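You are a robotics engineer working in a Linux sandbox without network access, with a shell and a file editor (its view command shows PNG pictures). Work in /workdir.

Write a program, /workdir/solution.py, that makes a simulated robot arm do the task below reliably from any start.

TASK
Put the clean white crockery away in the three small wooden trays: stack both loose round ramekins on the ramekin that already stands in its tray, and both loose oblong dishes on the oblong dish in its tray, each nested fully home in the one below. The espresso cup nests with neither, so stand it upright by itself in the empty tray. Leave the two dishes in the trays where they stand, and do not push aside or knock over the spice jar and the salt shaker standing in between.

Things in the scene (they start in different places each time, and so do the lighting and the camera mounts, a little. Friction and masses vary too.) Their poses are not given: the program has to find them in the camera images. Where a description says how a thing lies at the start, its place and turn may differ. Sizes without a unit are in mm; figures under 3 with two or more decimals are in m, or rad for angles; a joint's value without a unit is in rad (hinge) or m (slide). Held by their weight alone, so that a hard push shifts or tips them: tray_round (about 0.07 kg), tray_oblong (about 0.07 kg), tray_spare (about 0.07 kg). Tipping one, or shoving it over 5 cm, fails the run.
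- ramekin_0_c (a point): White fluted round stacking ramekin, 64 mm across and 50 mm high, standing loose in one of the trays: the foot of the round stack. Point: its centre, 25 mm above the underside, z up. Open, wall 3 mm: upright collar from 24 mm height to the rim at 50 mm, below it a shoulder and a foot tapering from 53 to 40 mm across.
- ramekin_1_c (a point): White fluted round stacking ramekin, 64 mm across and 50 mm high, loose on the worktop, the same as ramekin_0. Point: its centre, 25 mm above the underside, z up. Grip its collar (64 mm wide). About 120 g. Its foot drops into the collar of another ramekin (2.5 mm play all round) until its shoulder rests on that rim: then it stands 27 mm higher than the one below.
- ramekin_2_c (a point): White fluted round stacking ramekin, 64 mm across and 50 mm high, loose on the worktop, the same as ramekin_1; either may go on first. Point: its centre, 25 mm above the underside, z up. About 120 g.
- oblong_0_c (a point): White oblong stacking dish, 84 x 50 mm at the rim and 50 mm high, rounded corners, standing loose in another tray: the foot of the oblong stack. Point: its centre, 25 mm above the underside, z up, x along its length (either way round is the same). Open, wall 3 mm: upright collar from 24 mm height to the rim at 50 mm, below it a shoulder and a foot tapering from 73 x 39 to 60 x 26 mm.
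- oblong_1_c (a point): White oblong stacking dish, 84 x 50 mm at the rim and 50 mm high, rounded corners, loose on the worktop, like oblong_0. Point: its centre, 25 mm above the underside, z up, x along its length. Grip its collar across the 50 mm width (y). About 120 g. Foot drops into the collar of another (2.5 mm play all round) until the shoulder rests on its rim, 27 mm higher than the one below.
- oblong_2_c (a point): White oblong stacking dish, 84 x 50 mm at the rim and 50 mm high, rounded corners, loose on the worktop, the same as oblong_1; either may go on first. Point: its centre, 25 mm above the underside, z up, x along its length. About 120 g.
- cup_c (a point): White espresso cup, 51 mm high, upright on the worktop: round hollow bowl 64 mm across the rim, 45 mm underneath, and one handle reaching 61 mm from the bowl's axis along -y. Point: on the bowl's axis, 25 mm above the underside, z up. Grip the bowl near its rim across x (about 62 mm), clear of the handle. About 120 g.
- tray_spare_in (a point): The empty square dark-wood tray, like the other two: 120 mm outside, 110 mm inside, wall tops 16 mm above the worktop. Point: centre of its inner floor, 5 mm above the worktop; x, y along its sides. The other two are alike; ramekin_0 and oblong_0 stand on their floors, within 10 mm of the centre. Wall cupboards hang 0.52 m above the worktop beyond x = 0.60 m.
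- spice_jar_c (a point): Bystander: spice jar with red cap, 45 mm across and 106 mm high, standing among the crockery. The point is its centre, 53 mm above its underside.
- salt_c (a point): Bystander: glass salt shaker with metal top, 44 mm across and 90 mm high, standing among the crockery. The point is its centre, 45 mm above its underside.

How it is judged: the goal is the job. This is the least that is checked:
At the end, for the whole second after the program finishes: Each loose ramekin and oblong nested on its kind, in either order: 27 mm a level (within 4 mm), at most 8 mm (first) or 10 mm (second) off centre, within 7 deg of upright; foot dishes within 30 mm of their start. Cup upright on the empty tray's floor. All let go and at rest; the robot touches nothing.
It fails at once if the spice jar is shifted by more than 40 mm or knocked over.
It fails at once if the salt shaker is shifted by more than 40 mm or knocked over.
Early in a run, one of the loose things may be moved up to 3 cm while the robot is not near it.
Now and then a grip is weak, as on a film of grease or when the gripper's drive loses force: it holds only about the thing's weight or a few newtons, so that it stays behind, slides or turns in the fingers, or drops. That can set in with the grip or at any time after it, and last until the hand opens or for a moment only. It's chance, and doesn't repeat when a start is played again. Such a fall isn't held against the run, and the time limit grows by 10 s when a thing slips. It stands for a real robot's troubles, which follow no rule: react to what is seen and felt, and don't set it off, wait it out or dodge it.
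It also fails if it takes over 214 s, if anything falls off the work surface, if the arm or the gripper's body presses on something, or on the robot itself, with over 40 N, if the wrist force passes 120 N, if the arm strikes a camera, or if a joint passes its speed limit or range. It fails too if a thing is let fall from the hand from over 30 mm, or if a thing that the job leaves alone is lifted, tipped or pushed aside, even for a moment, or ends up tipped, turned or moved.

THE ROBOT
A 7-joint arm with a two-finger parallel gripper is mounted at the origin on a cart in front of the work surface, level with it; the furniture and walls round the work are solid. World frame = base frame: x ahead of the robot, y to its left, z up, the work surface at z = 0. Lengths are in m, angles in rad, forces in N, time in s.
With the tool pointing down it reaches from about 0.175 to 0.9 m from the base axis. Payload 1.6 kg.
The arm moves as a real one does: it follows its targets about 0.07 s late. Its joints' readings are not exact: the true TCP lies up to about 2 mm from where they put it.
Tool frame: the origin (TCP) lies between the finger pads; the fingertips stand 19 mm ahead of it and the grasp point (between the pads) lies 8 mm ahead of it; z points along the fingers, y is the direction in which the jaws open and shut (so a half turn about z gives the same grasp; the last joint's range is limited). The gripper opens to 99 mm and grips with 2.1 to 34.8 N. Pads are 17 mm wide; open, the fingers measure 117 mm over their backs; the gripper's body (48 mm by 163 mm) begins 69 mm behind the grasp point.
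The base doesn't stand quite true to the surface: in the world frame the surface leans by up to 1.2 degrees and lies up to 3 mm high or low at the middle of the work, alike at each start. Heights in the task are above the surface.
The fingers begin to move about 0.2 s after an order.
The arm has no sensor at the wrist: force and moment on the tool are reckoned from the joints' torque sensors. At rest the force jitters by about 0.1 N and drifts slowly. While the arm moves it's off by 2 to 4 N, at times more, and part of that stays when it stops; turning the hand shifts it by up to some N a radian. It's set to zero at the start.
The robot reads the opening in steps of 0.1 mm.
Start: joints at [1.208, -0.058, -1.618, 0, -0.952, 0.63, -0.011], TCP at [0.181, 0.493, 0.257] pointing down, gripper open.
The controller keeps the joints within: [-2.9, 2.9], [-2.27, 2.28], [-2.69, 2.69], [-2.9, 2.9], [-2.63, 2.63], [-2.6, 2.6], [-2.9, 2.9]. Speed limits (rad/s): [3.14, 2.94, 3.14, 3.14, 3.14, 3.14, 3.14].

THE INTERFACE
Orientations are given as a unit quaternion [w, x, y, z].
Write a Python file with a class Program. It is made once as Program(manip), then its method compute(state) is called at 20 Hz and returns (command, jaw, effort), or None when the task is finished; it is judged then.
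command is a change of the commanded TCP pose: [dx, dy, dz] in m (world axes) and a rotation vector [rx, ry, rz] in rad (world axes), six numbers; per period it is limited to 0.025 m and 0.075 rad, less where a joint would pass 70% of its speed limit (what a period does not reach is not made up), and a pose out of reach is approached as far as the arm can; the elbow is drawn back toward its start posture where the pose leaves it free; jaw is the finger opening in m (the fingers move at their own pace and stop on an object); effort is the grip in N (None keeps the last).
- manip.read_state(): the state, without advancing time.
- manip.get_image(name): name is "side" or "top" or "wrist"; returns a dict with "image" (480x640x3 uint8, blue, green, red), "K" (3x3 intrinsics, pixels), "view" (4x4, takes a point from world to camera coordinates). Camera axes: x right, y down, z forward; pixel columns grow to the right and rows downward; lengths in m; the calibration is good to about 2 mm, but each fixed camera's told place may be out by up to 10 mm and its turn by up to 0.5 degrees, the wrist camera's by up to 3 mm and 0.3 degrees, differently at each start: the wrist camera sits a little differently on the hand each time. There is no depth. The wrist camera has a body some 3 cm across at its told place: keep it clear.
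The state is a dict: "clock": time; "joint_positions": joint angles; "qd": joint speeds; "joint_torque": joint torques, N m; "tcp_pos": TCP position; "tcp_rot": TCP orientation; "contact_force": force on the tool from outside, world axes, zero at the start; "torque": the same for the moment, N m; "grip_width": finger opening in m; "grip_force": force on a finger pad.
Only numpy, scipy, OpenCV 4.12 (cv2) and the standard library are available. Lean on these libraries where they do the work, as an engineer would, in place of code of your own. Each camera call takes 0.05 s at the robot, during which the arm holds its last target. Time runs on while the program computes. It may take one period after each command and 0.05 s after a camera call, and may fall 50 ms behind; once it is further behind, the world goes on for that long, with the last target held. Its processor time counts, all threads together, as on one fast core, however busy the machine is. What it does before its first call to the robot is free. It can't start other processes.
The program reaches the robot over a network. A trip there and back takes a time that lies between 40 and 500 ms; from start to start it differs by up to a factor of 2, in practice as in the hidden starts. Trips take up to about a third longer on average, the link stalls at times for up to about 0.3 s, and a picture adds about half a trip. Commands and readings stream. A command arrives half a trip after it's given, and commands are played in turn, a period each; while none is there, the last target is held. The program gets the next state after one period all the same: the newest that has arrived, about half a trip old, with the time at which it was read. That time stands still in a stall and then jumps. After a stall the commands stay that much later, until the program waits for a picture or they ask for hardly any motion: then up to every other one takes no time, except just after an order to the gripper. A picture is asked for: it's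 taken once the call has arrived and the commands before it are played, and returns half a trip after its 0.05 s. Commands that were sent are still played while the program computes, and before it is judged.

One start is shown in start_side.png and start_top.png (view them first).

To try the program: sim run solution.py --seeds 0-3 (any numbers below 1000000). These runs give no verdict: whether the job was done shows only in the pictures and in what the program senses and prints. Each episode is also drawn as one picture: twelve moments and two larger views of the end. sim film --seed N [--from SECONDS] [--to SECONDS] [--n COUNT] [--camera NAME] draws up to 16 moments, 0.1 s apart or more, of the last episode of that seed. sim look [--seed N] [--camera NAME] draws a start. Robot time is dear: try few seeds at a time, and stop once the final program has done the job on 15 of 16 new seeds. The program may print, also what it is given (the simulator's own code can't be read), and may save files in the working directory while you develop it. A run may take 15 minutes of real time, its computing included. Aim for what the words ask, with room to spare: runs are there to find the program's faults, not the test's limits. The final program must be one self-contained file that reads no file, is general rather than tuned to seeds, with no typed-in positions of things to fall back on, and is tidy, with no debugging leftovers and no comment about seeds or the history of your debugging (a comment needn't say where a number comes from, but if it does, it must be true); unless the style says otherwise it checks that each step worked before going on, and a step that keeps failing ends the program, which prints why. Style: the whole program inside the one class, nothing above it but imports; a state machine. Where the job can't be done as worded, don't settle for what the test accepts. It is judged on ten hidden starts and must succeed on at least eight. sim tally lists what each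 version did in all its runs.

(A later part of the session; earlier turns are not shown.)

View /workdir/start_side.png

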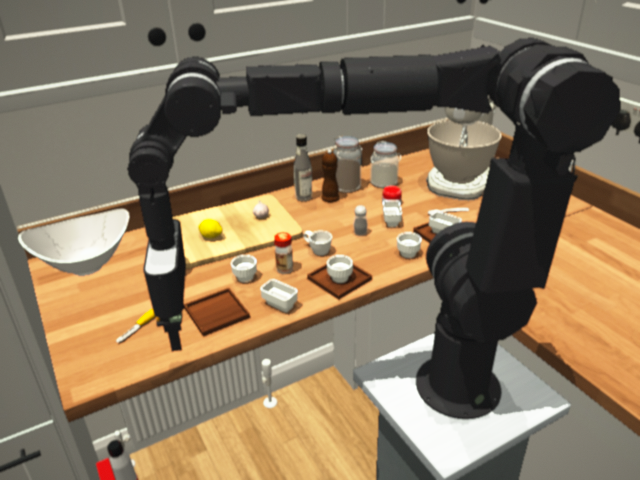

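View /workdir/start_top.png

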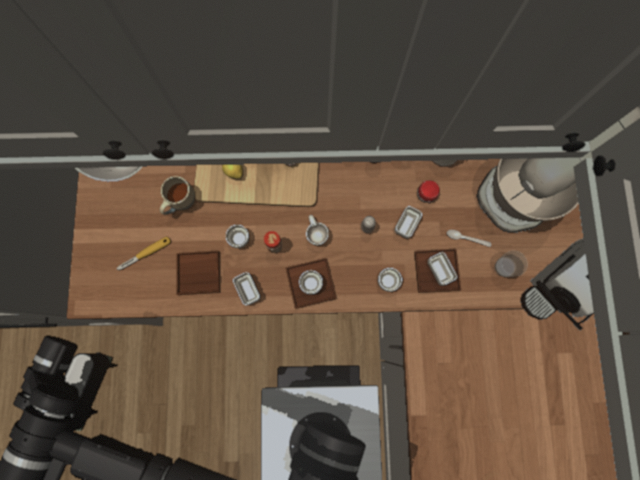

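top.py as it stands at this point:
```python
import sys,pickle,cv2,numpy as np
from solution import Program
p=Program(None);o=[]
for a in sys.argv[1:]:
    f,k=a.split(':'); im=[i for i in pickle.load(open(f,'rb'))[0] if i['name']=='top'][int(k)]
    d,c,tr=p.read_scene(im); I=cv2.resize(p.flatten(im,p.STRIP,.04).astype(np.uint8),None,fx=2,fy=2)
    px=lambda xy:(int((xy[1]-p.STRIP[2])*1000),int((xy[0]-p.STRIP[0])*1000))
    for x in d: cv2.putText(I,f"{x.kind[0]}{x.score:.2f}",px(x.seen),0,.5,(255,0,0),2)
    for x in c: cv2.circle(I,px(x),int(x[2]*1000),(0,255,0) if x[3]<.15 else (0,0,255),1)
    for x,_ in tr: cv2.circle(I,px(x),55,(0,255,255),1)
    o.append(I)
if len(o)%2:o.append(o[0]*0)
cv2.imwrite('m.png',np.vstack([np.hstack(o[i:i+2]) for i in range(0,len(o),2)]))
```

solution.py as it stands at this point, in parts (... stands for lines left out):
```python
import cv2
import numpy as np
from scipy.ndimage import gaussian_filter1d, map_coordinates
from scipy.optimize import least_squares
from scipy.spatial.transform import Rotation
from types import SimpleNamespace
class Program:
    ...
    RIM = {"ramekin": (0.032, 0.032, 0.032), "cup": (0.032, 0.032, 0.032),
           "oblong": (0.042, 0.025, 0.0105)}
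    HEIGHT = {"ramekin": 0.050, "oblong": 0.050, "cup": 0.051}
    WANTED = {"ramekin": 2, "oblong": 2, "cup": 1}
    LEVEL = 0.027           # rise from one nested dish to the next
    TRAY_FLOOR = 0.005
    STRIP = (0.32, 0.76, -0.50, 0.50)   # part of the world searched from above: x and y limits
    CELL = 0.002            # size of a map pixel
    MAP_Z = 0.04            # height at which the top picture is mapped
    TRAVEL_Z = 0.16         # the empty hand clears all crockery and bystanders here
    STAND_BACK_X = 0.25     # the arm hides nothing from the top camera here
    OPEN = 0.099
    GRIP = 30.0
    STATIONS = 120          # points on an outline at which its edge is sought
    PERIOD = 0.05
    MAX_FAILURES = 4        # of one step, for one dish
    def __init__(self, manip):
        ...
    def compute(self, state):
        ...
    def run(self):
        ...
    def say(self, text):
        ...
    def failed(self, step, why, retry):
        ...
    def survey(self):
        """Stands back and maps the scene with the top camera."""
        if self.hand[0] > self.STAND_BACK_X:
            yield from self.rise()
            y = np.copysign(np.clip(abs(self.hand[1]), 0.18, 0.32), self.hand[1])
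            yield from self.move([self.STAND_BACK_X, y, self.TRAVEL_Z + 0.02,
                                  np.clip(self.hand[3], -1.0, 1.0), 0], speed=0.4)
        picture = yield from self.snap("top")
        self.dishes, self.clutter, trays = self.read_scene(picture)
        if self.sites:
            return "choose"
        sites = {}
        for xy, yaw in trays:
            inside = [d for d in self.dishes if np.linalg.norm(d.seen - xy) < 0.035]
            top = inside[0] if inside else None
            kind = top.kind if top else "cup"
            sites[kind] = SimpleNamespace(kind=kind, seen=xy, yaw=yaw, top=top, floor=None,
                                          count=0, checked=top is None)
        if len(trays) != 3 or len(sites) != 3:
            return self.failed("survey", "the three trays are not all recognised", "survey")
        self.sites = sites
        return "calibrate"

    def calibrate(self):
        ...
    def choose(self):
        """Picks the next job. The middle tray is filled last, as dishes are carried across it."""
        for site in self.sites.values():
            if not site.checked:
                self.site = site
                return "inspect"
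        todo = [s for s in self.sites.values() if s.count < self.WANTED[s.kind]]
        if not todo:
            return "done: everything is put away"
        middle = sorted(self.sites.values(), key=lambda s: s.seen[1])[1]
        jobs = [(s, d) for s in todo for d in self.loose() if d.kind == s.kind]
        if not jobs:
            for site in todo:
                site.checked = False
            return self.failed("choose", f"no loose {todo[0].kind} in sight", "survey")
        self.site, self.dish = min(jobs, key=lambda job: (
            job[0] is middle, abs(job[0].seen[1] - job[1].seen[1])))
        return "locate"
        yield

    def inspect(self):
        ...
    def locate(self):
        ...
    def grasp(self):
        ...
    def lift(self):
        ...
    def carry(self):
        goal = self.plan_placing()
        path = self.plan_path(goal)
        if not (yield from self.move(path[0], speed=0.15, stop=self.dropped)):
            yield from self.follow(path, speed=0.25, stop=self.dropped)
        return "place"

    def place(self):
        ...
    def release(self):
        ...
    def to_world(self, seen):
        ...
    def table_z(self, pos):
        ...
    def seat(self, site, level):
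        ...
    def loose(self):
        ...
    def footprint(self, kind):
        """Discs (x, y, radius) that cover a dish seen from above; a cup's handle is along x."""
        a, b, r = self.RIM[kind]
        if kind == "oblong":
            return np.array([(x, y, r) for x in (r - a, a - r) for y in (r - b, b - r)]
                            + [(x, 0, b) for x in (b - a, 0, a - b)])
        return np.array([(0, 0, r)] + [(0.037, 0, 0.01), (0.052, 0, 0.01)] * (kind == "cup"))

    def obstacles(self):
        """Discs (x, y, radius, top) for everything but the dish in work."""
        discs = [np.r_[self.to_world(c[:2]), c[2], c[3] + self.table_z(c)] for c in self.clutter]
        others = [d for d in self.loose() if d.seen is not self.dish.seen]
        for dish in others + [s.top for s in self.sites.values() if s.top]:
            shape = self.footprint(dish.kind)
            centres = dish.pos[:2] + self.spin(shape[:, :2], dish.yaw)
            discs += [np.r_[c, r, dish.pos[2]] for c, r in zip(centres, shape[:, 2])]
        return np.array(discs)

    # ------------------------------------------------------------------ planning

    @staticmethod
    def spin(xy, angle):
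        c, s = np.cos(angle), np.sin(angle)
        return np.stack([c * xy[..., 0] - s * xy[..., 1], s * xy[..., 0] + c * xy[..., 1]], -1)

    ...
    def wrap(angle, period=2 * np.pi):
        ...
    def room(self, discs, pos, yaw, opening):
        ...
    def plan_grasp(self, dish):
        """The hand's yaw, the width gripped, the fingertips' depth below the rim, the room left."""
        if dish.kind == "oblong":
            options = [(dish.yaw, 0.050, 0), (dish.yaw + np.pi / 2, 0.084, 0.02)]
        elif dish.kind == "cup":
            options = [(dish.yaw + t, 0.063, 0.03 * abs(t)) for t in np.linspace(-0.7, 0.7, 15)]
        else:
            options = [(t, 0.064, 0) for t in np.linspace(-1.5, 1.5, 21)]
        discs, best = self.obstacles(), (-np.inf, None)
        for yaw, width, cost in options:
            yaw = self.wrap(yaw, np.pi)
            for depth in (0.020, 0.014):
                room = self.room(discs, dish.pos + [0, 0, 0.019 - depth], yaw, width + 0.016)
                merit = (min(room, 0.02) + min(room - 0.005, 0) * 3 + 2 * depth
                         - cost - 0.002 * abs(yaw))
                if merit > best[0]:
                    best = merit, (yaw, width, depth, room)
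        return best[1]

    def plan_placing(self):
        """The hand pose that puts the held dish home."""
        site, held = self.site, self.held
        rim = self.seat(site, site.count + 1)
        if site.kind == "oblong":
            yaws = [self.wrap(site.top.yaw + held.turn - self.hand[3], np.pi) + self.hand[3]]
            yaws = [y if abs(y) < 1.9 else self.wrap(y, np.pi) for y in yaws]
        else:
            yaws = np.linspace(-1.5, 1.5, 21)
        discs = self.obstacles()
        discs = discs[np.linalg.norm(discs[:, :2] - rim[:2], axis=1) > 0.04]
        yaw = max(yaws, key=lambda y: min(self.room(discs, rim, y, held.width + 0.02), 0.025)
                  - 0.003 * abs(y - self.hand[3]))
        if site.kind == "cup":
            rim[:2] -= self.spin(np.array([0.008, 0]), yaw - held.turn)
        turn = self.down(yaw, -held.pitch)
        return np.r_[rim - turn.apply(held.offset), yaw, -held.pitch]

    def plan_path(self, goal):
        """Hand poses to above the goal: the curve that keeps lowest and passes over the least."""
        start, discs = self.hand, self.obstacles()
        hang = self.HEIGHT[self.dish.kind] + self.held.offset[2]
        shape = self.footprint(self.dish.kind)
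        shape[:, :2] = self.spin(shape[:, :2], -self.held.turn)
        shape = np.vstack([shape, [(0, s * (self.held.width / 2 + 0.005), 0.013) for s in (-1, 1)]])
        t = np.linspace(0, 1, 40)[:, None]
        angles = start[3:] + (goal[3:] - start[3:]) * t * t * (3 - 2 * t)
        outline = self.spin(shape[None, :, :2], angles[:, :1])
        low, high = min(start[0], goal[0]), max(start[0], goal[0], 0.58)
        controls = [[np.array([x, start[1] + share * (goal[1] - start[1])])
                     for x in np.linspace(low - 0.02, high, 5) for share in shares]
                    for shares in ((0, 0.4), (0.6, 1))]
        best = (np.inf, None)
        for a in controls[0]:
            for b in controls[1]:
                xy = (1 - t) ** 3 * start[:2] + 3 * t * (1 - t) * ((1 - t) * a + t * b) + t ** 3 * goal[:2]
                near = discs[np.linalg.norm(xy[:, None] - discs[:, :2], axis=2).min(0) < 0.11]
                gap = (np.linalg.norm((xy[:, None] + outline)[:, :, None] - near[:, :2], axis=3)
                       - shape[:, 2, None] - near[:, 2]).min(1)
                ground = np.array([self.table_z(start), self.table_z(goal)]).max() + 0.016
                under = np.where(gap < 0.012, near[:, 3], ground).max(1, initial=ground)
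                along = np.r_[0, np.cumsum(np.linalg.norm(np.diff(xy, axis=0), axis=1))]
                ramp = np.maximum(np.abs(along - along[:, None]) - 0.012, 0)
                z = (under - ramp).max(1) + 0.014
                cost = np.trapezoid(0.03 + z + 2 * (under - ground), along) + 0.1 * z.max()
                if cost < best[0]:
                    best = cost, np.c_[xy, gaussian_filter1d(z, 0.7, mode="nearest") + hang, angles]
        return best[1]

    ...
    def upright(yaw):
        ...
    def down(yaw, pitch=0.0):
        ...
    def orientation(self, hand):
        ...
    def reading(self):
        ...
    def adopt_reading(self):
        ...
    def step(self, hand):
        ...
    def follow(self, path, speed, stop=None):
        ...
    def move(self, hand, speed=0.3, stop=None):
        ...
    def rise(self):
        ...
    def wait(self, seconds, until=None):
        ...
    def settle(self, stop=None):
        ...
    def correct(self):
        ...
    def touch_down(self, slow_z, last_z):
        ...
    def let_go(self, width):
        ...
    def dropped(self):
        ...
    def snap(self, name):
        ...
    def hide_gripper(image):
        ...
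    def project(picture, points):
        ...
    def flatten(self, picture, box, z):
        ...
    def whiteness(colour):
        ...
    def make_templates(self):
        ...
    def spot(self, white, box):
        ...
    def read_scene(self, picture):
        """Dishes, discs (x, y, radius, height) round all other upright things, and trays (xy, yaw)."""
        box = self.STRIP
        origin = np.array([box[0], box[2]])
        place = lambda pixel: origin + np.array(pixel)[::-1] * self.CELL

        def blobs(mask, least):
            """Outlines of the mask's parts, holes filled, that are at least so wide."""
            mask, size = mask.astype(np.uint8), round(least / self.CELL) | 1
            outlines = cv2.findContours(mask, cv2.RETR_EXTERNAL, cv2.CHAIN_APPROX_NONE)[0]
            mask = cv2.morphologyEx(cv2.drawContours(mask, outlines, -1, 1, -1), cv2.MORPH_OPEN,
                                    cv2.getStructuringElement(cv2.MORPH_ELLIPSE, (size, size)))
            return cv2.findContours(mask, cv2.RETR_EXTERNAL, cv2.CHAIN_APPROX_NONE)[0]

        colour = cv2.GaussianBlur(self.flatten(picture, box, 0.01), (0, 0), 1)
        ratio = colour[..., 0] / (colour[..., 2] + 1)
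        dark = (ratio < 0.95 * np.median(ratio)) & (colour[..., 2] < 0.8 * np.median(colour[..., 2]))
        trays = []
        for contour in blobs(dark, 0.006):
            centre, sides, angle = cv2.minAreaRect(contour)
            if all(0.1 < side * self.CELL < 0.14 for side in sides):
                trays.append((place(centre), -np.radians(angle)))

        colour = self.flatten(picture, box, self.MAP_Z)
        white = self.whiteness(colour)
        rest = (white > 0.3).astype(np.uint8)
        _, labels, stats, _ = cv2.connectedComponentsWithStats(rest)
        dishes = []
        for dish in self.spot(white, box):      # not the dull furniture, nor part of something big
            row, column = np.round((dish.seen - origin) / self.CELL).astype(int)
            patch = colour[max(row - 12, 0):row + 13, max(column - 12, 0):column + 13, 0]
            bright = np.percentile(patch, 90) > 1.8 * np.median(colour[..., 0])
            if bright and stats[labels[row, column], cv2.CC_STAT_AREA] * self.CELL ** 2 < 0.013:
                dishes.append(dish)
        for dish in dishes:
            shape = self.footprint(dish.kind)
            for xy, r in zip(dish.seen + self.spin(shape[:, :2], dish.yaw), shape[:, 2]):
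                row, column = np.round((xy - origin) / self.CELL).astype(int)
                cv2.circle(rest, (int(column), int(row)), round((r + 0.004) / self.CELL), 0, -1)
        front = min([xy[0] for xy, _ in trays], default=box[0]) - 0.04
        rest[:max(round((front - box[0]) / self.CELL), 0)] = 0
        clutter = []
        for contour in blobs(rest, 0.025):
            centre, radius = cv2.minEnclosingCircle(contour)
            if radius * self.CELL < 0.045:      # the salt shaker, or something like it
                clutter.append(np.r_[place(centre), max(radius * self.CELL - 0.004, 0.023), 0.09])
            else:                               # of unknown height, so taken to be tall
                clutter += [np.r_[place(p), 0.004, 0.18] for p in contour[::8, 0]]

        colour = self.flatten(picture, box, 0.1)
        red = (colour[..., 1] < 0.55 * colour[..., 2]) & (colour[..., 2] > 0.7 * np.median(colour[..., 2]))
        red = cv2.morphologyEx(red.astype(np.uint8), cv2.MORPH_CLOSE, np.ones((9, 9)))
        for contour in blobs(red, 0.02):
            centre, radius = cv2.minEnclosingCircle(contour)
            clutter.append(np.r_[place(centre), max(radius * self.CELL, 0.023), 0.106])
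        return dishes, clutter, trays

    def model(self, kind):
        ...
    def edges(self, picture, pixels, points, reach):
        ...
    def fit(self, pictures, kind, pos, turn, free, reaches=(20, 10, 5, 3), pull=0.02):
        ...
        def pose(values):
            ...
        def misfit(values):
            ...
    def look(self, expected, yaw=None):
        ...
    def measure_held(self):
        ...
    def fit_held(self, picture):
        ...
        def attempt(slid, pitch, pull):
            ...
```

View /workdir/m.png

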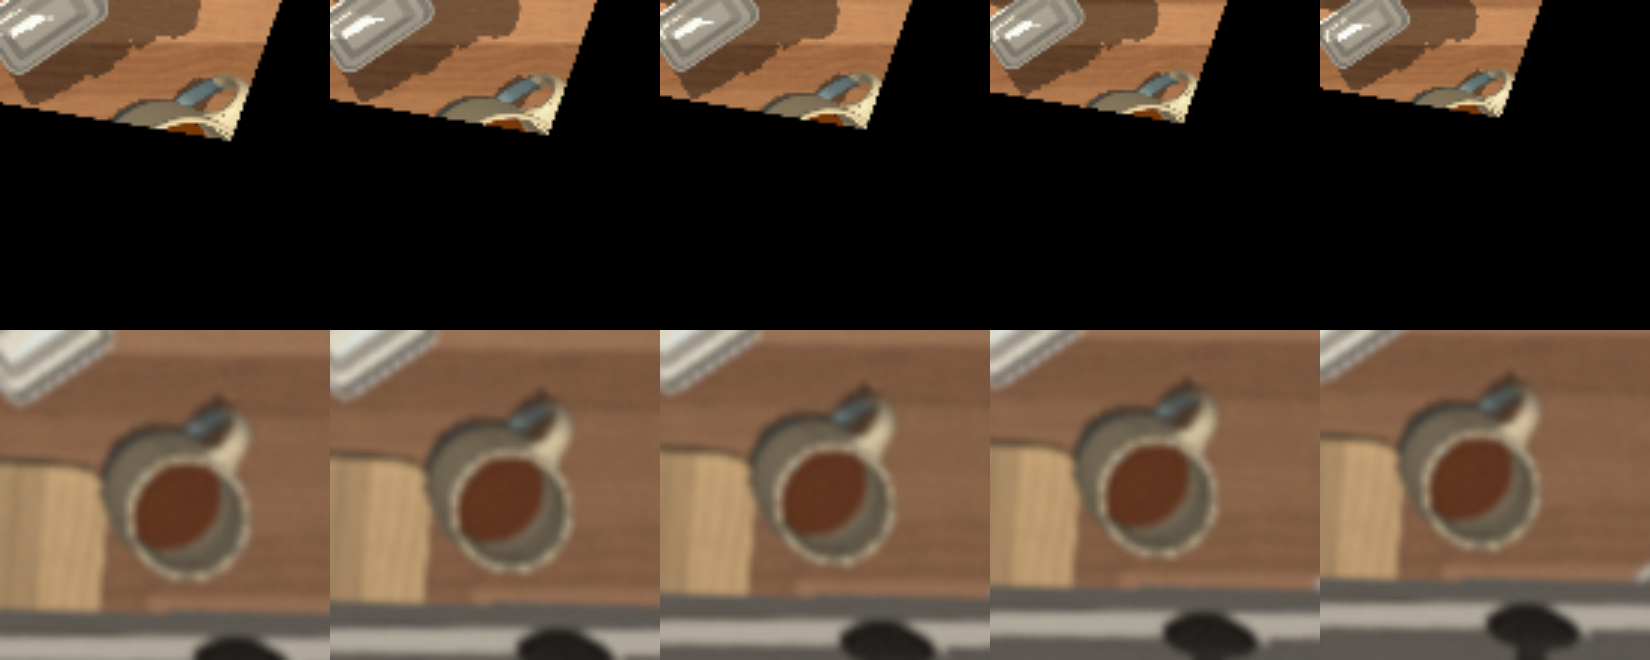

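```bash
cd /workdir; python3 - <<'E'
exec(open('ed.py').read())
between("        colour = cv2.GaussianBlur(self.flatten(picture, box, 0.01)","        colour = self.flatten(picture, box, self.MAP_Z)",'''        # Dark wood is redder than the worktop; a shadow is not.
        colour = cv2.GaussianBlur(self.flatten(picture, box, 0.012), (0, 0), 1)
        ratio = colour[..., 1] / (colour[..., 2] + 1)
        dark = (ratio < np.median(ratio) - 0.05) & (colour[..., 2] < 0.85 * np.median(colour[..., 2]))
        trays = []
        for contour in blobs(dark, 0.006):
            centre, sides, _ = cv2.minAreaRect(contour)
            if all(0.1 < side * self.CELL < 0.14 for side in sides):
                trays.append(place(centre))

''')
between("        front = min([xy[0]","        colour = self.flatten(picture, box, 0.1)",'''        front = min([xy[0] for xy in trays], default=box[0]) - 0.04
        rest[:max(round((front - box[0]) / self.CELL), 0)] = 0
        clutter = []
        for contour in blobs(rest, 0.006):
            centre, radius = cv2.minEnclosingCircle(contour)
            radius, area = radius * self.CELL, cv2.contourArea(contour) * self.CELL ** 2
            if area < 0.0004 or area / (2 * radius) < 0.018:    # specks and flat cutlery
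                continue
            if radius < 0.04:                                   # the salt shaker
                clutter.append(np.r_[place(centre), max(radius - 0.004, 0.023), 0.09])
            else:                                               # a mug, or something bigger and tall
                clutter += [np.r_[place(p), 0.004, 0.10 if radius < 0.075 else 0.18] for p in contour[::6, 0]]

''')
rep("and trays (xy, yaw).","and the trays' places.")
rep("for xy, yaw in trays:","for xy in trays:")
rep("seen=xy, yaw=yaw, top=top","seen=xy, top=top")
between("    def obstacles(self)","    # ------------------------------------------------------------------ planning",'''    def obstacles(self, but):
        """Discs (x, y, radius, top, weight in planning a path) for everything but one dish."""
        discs = [np.r_[self.to_world(c[:2]), c[2], c[3] + self.table_z(c), 10] for c in self.clutter]
        others = [d for d in self.loose() if d.seen is not but.seen]
        for dish in others + [s.top for s in self.sites.values() if s.top]:
            shape = self.footprint(dish.kind)
            centres = dish.pos[:2] + self.spin(shape[:, :2], dish.yaw)
            discs += [np.r_[c, r, dish.pos[2], 2] for c, r in zip(centres, shape[:, 2])]
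        return np.array(discs)

''')
rep("discs, best = self.obstacles(), (-np","discs, best = self.obstacles(dish), (-np")
rep("        discs = self.obstacles()\n","        discs = self.obstacles(self.dish)\n")
rep("self.hand, self.obstacles()","self.hand, self.obstacles(self.dish)")
rep('''            job[0] is middle, abs''','''            self.plan_grasp(job[1])[3] < 0.004, job[0] is middle, abs''')
rep('''                ground = np.array([self.table_z(start), self.table_z(goal)]).max() + 0.016
''','')
rep('''        best = (np.inf, None)
''','''        ground = max(self.table_z(start), self.table_z(goal)) + 0.016    # the trays' walls
        best = (np.inf, None)
''')
rep('''                cost = np.trapezoid(0.03 + z + 2 * (under - ground), along) + 0.1 * z.max()
''','''                risk = (np.clip(1 - gap / 0.03, 0, 1) * near[:, 3] * near[:, 4]).max(1, initial=0)
                cost = np.trapezoid(0.03 + z + risk, along) + 0.1 * z.max()
''')
rep("self.follow(path, speed=0.25","self.follow(path, speed=0.2")
save()
E
sed -i 's/for x,_ in tr/for x in tr/' top.py
cat > alltop.py <<'E'
import glob,pickle,numpy as np
from solution import Program
p=Program(None)
for f in sorted(glob.glob('d/r_*')):
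    r=[]
    for im in [i for i in pickle.load(open(f,'rb'))[0] if i['name']=='top']:
        d,c,tr=p.read_scene(im); r.append((''.join(sorted(x.kind[0] for x in d)),len(tr),sum(x[3]==.09 for x in c),sum(x[3]==.106 for x in c)))
    print(f,' '.join('%s/%d/%d/%d'%x for x in r))
E
python3 alltop.py; python3 top.py d/r_1799220221_9776.pkl:-1 d/r_1799220221_9776.pkl:0 d/r_1799220622_7475.pkl:0 d/r_1799220222_9552.pkl:0 d/r_1799220222_9552.pkl:-1  d/r_1799219771468.pkl:0
cat > droptail.py <<'E'

_B2 = Program
class Program(_B2):
    def plan_path(s, goal):
        path=_B2.plan_path(s, goal)
        s._done=getattr(s,'_done',set()); key=(s.site.kind,s.site.count)
        s._rng=getattr(s,'_rng',None) or np.random.default_rng(int(abs(goal[1])*1e5))
        s._at=None
        if key not in s._done:
            s._done.add(key); s._at=path[s._rng.integers(6,36),:2]
        return path
    def step(s, hand):
        if getattr(s,'_at',None) is not None and s._st=='carry' and np.linalg.norm(hand[:2]-s._at)<0.008:
            s._at=None; s._open=14; s.say('INDUCED DROP at %s'%np.round(hand[:3],3))
        return _B2.step(s,hand)
    def compute(s, st):
        r=_B2.compute(s,st)
        if r is not None and getattr(s,'_open',0)>0:
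            s._open-=1; r=(r[0], s.held.width+0.004 if s.held and s._open>7 else r[1], r[2])
        return r
E
cat solution.py devtail.py droptail.py > drop.py; sim run drop.py --seeds 10-13 > o.txt; grep -vE "look .*share (1.00|0.9|0.8)|held .*f (30.|29.)|hover.*room 0.0[1-9]" o.txt
```

View /workdir/m.png

```text
d/r_1799219314318.pkl cooorrr/3/1/2 cooorrr/3/1/2 coooor/3/1/2 coooo/3/1/2 coooo/3/1/2 cooo/3/1/2 corr/3/1/2
d/r_1799219771468.pkl cooorrr/3/1/3 cooorrr/3/1/3 cooorrr/3/1/3 coooor/3/1/3 coooo/3/1/3 coooo/3/1/3
d/r_1799219771483.pkl cooorrr/3/1/3 cooorrr/3/1/3 corrrrr/3/1/3 crrr/3/1/3 crrr/3/1/3 crrr/3/1/3 cr/3/1/3
d/r_1799220221_3222.pkl cooorrr/3/1/3 cooorrr/3/1/3 coooor/3/1/3 cooor/3/1/3 coor/3/1/3 coo/3/1/3 coo/3/1/3
d/r_1799220221_9776.pkl cooorrr/3/1/3 cooorrr/3/1/3 coooor/3/1/3 coooo/3/1/3 coooo/3/1/3 cooo/3/1/3 cooo/3/1/3 cooo/3/1/3 cooo/3/1/3
d/r_1799220222_7862.pkl cooorrr/3/1/3 cooorrr/3/1/3 coooor/3/1/3 cooooor/3/1/3 coooo/3/1/3 cooo/3/1/3 corr/3/1/3
d/r_1799220222_9552.pkl cooorrr/3/1/3 cooorrr/3/1/3 coooor/3/1/3 coooo/3/1/3 coooo/3/1/3 cooo/3/1/3 coo/3/1/3
d/r_1799220622_7475.pkl cooorrr/3/1/2 cooorrr/3/1/2 cooorrr/3/1/2 cooorrr/3/1/2
d/r_1799220639_5297.pkl cooorrr/3/1/3 cooorrr/3/1/3 coooor/3/1/3 coooor/3/1/3 coooo/3/1/3 cooo/3/1/3 corr/3/1/3
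seed 10: ran (39.42 s, 0.23 s of it while the program computed)
  peaks (forces smoothed over 0.04 s; joint_speed as a share of its limit): {'wrist_N': 2.61, 'joint_speed': 0.4}
  printed:
    d/r_1799221221_9776.pkl
      18.3 s  INDUCED DROP at [ 0.487 -0.236  0.114]
      19.5 s  carry: the ramekin fell from the fingers
      22.9 s  ramekin at level 0, 10.8 mm aside, +0.2 mm up
      25.9 s  look ramekin [ 0.484  -0.2065  0.0358] 0.00 share 0.39 off [  1.9  -5.9 -14.2]
      26.7 s  look ramekin [ 0.4839 -0.2068  0.0345] 0.00 share 0.40 off [-0.1 -0.3 -1.3]
      26.7 s  locate: the ramekin is not where it was seen
      29.7 s  look ramekin [ 0.484  -0.2064  0.0362] 0.00 share 0.40 off [  1.9  -5.9 -13.8]
      30.4 s  look ramekin [ 0.4839 -0.2068  0.0345] 0.00 share 0.41 off [-0.1 -0.3 -1.7]
      30.4 s  locate: the ramekin is not where it was seen
      33.4 s  look ramekin [ 0.4839 -0.2065  0.0358] 0.00 share 0.39 off [  1.9  -5.9 -14.2]
      34.2 s  look ramekin [ 0.4839 -0.2068  0.0344] 0.00 share 0.40 off [-0.  -0.3 -1.4]
      34.2 s  locate: the ramekin is not where it was seen
      37.1 s  look ramekin [ 0.484  -0.2064  0.0362] 0.00 share 0.39 off [  1.9  -5.9 -13.8]
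      37.9 s  look ramekin [ 0.4839 -0.2068  0.0343] 0.00 share 0.41 off [-0.1 -0.3 -1.9]
      37.9 s  locate: the ramekin is not where it was seen
      37.9 s  stopped, 'locate' keeps failing: the ramekin is not where it was seen
seed 11: ran (51.15 s, 0.13 s of it while the program computed)
  peaks (forces smoothed over 0.04 s; joint_speed as a share of its limit): {'wrist_N': 4.17, 'joint_speed': 0.41}
  printed:
    d/r_1799221221_7475.pkl
      16.5 s  INDUCED DROP at [ 0.449 -0.268  0.113]
      17.6 s  carry: the oblong fell from the fingers
      21.4 s  look oblong [ 0.4562 -0.3022  0.0494] 0.33 share 0.77 off [-18.4  28.2  -0.4]
      22.4 s  look oblong [ 0.4563 -0.3023  0.0492] 0.33 share 0.74 off [ 0.  -0.2 -0.1]
      22.4 s  inspect: oblong at level 0, 33.5 mm aside, -0.6 mm up: not home
      25.4 s  hover [-0.1  1.5  0. ] 0.49 room 0.003 yaw -1.25 at [ 0.4563 -0.3023  0.0492]
      32.0 s  touch 5.0
      34.7 s  inspect: oblong at level 1, 15.5 mm aside, +0.8 mm up: not home
      37.1 s  hover [-0.4 -0.   0. ] 0.81 room 0.008 yaw 0.33 at [ 0.4797 -0.3449  0.0776]
      42.6 s  touch 22.8
      44.8 s  look oblong [ 0.4662 -0.3137  0.0432] 0.32 share 0.46 off [ -8.4  16.6 -33.6]
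      45.8 s  look oblong [ 0.4655 -0.312   0.0435] 0.32 share 0.46 off [-0.7  1.8  0.3]
      45.8 s  inspect: the oblong stack is not recognised
      48.7 s  look oblong [ 0.4662 -0.3136  0.0429] 0.32 share 0.46 off [-8.4 16.7 -7. ]
      49.7 s  look oblong [ 0.4655 -0.312   0.0437] 0.32 share 0.45 off [-0.7  1.6  0.8]
      49.7 s  inspect: the oblong stack is not recognised
      49.7 s  stopped, 'inspect' keeps failing: the oblong stack is not recognised
seed 12: ran (137.81 s, 0.38 s of it while the program computed)
  peaks (forces smoothed over 0.04 s; joint_speed as a share of its limit): {'wrist_N': 17.68, 'joint_speed': 0.4}
  printed:
    d/r_1799221221_5297.pkl
      18.2 s  INDUCED DROP at [ 0.502 -0.299  0.117]
      19.6 s  carry: the ramekin fell from the fingers
      23.4 s  ramekin at level 0, 10.7 mm aside, -0.0 mm up
      32.0 s  the ramekin has slid 2 mm and turned 18 deg -2.4 0.54
      36.7 s  touch 0.6
      39.6 s  ramekin at level 1, 1.8 mm aside, +0.1 mm up
      51.3 s  INDUCED DROP at [0.544 0.276 0.083]
      52.2 s  carry: the cup fell from the fingers
      56.2 s  look cup [0.4832 0.354  0.0546] 1.57 share 0.62 off [ 30.4 -13.5  -4. ]
      57.4 s  look cup [0.4833 0.3535 0.054 ] 1.47 share 0.47 off [ 0.  -0.5 -0.6]
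      70.3 s  INDUCED DROP at [ 0.432 -0.34   0.144]
      71.5 s  carry: the ramekin fell from the fingers
      75.1 s  ramekin at level 2, 1.0 mm aside, +0.0 mm up
      86.5 s  lift: the oblong slips in the fingers
      92.4 s  hover [ 0.4 -0.3  0. ] 1.00 room 0.005 yaw 1.18 at [0.5235 0.0058 0.0497]
      97.0 s  INDUCED DROP at [0.472 0.019 0.119]
      98.3 s  carry: the oblong fell from the fingers
     102.5 s  look oblong [0.436  0.0287 0.0851] 0.11 share 0.62 off [ 1.9 -1.5 30.1]
     102.5 s  inspect: oblong at level 1, 2.4 mm aside, +3.1 mm up: not home
     113.1 s  lift: the oblong slips in the fingers
     115.0 s  look oblong [0.4363 0.0281 0.0869] 0.10 share 0.65 off [ 0.2 -0.6  1.8]
     125.3 s  lift: the oblong slips in the fingers
     127.3 s  look oblong [0.4363 0.0276 0.087 ] 0.10 share 0.65 off [ 0.1 -0.5  0. ]
     132.6 s  the oblong has slid 8 mm and turned -18 deg -1.3 0.22
     136.2 s  lift: the oblong slips in the fingers
     136.2 s  stopped, 'lift' keeps failing: the oblong slips in the fingers
seed 13: ran (71.03 s, 0.25 s of it while the program computed)
  peaks (forces smoothed over 0.04 s; joint_speed as a share of its limit): {'wrist_N': 18.37, 'joint_speed': 0.4}
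  printed:
    d/r_1799221225_3488.pkl
      18.8 s  INDUCED DROP at [ 0.477 -0.229  0.117]
      20.0 s  carry: the ramekin fell from the fingers
      23.7 s  ramekin at level 0, 3.9 mm aside, -0.3 mm up
      38.8 s  touch 0.0
      41.3 s  ramekin at level 1, 0.6 mm aside, -0.0 mm up
      51.0 s  INDUCED DROP at [ 0.457 -0.068  0.119]
      51.8 s  carry: the cup fell from the fingers
      55.7 s  look oblong [ 0.4689 -0.0028  0.0474] 2.86 share 0.48 off [12.1 20.5 -7.2]
      56.7 s  look oblong [ 4.698e-01 -3.000e-04  4.610e-02] 2.86 share 0.47 off [ 0.9  2.5 -1.2]
      56.7 s  inspect: the oblong stack is not recognised
      59.9 s  look oblong [ 0.4689 -0.0028  0.0474] 2.86 share 0.48 off [12.1 20.5 -7.2]
      60.9 s  look oblong [ 4.698e-01 -3.000e-04  4.630e-02] 2.86 share 0.47 off [ 0.8  2.5 -1. ]
      60.9 s  inspect: the oblong stack is not recognised
      64.1 s  look oblong [ 0.4689 -0.0028  0.0473] 2.86 share 0.48 off [12.1 20.5 -7.2]
      65.2 s  look oblong [ 4.698e-01 -3.000e-04  4.640e-02] 2.86 share 0.47 off [ 0.9  2.5 -0.9]
      65.2 s  inspect: the oblong stack is not recognised
      68.5 s  look oblong [ 0.4689 -0.0028  0.0473] 2.86 share 0.49 off [12.1 20.5 -7.2]
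      69.5 s  look oblong [ 4.698e-01 -3.000e-04  4.620e-02] 2.86 share 0.47 off [ 0.9  2.5 -1.1]
      69.5 s  inspect: the oblong stack is not recognised
      69.5 s  stopped, 'inspect' keeps failing: the oblong stack is not recognised
seed 10 drawn, picture: /workdir/pics/film_18_10.png
seed 11 drawn, picture: /workdir/pics/film_18_11.png
seed 12 drawn, picture: /workdir/pics/film_18_12.png
seed 13 drawn, picture: /workdir/pics/film_18_13.png
4 run
```

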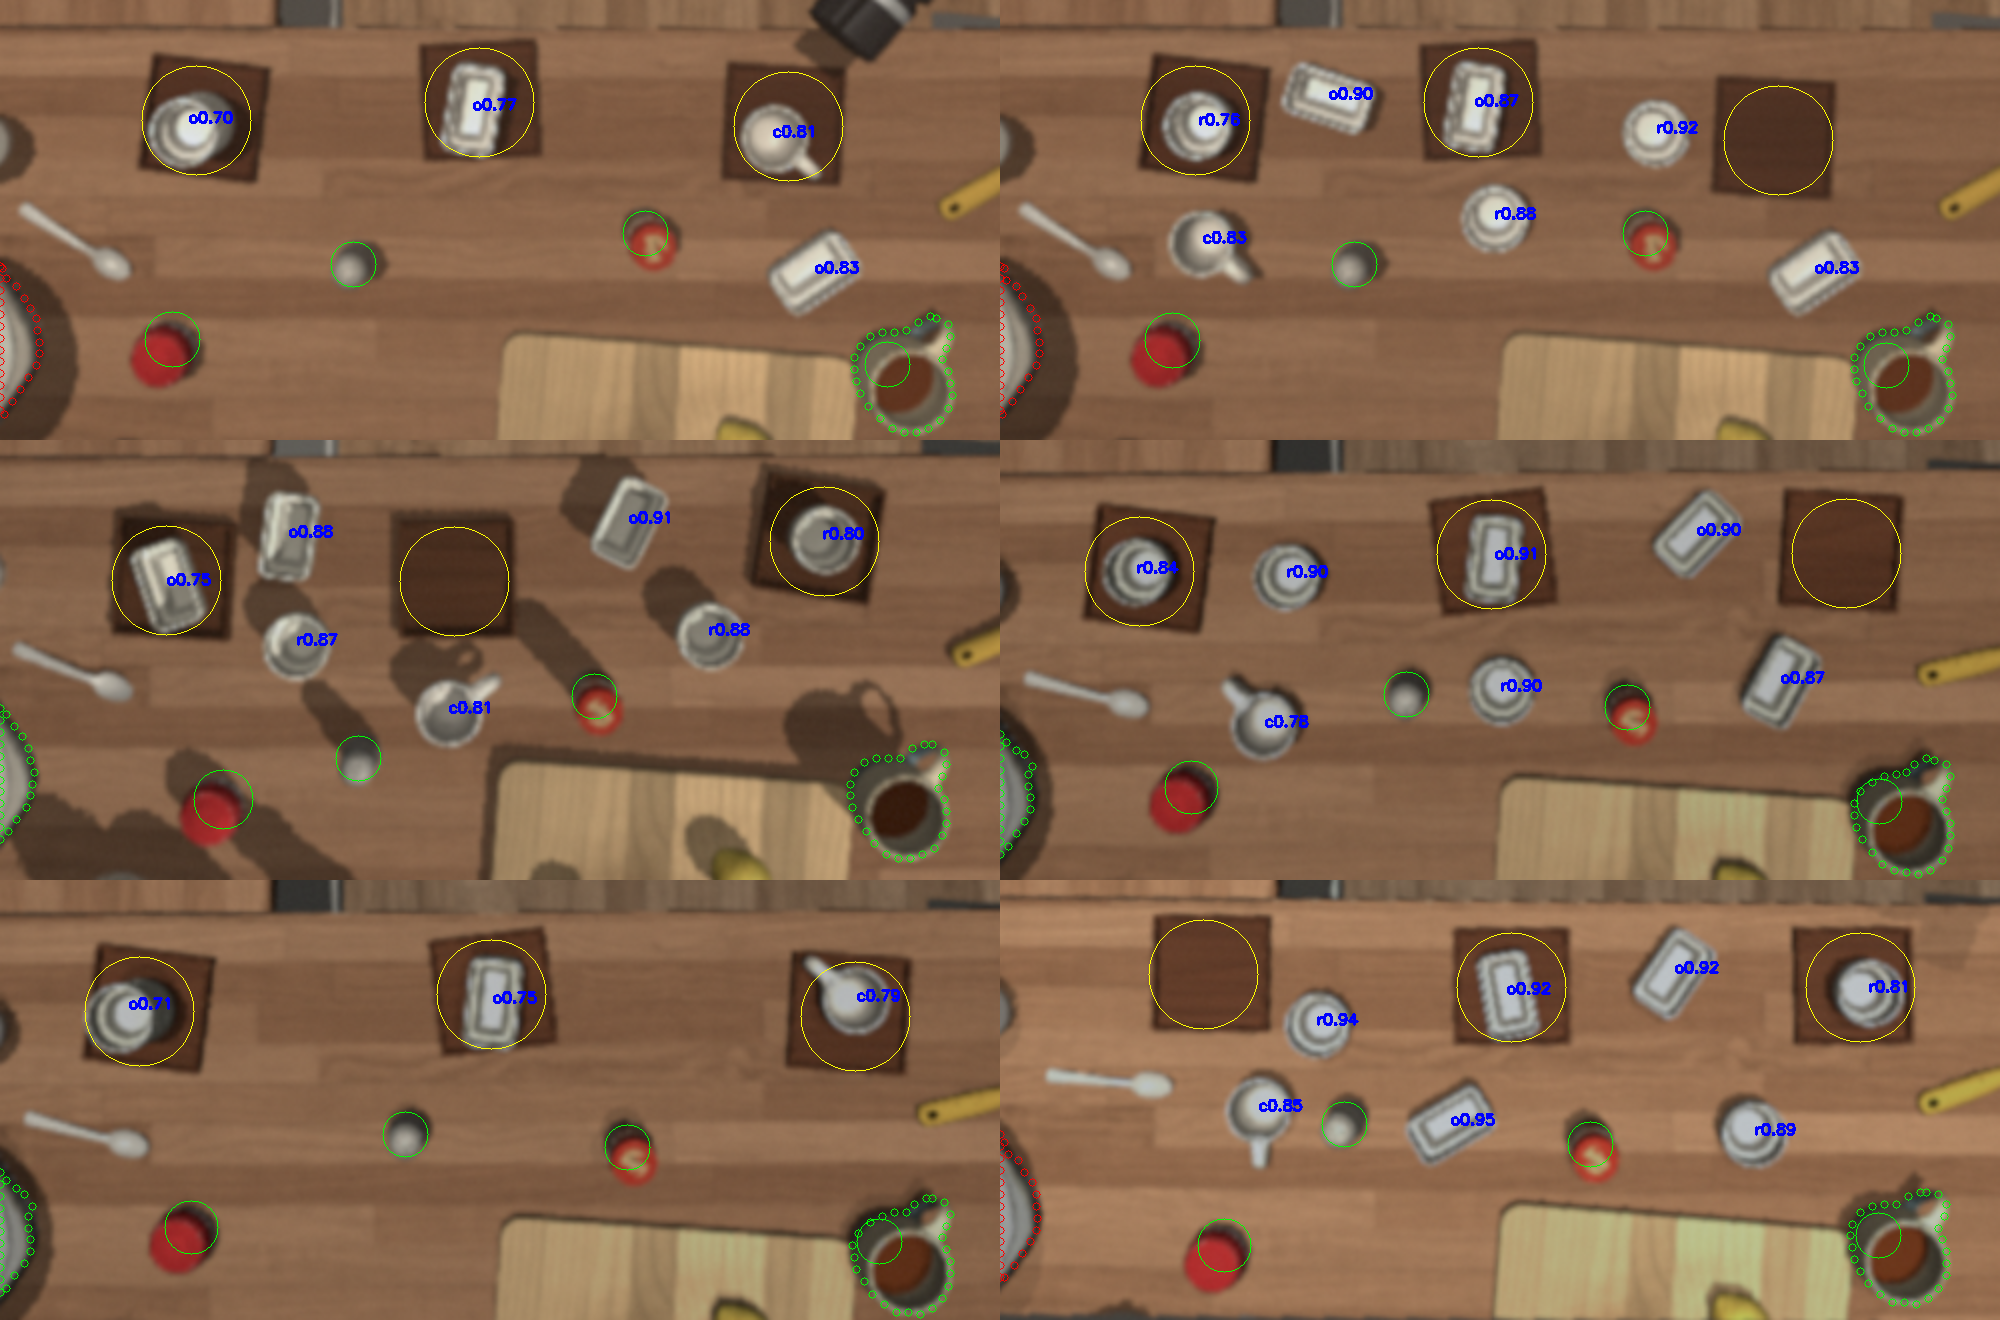

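```bash
cd /workdir; python3 - <<'E'
import pickle,cv2,numpy as np
L=[('1799221221_9776',25.9),('1799221221_7475',22.4),('1799221221_7475',45.8),('1799221221_5297',26.5),('1799221221_5297',57.4),('1799221221_5297',102.5),('1799221221_5297',109),('1799221225_3488',27),('1799221225_3488',56.7)]
a=[]
for f,t in L:
    im=min([i for i in pickle.load(open(f'd/r_{f}.pkl','rb'))[0] if i['name']=='wrist'],key=lambda i:abs(i['t']-t));a.append(cv2.putText(im['image'].copy(),f"{f[-4:]} {im['t']:.1f} {im['state']}",(5,25),0,.8,(0,255,255),2))
cv2.imwrite('m.png',np.vstack([np.hstack(a[j:j+3]) for j in range(0,len(a),3)]))
E
```

View /workdir/m.png

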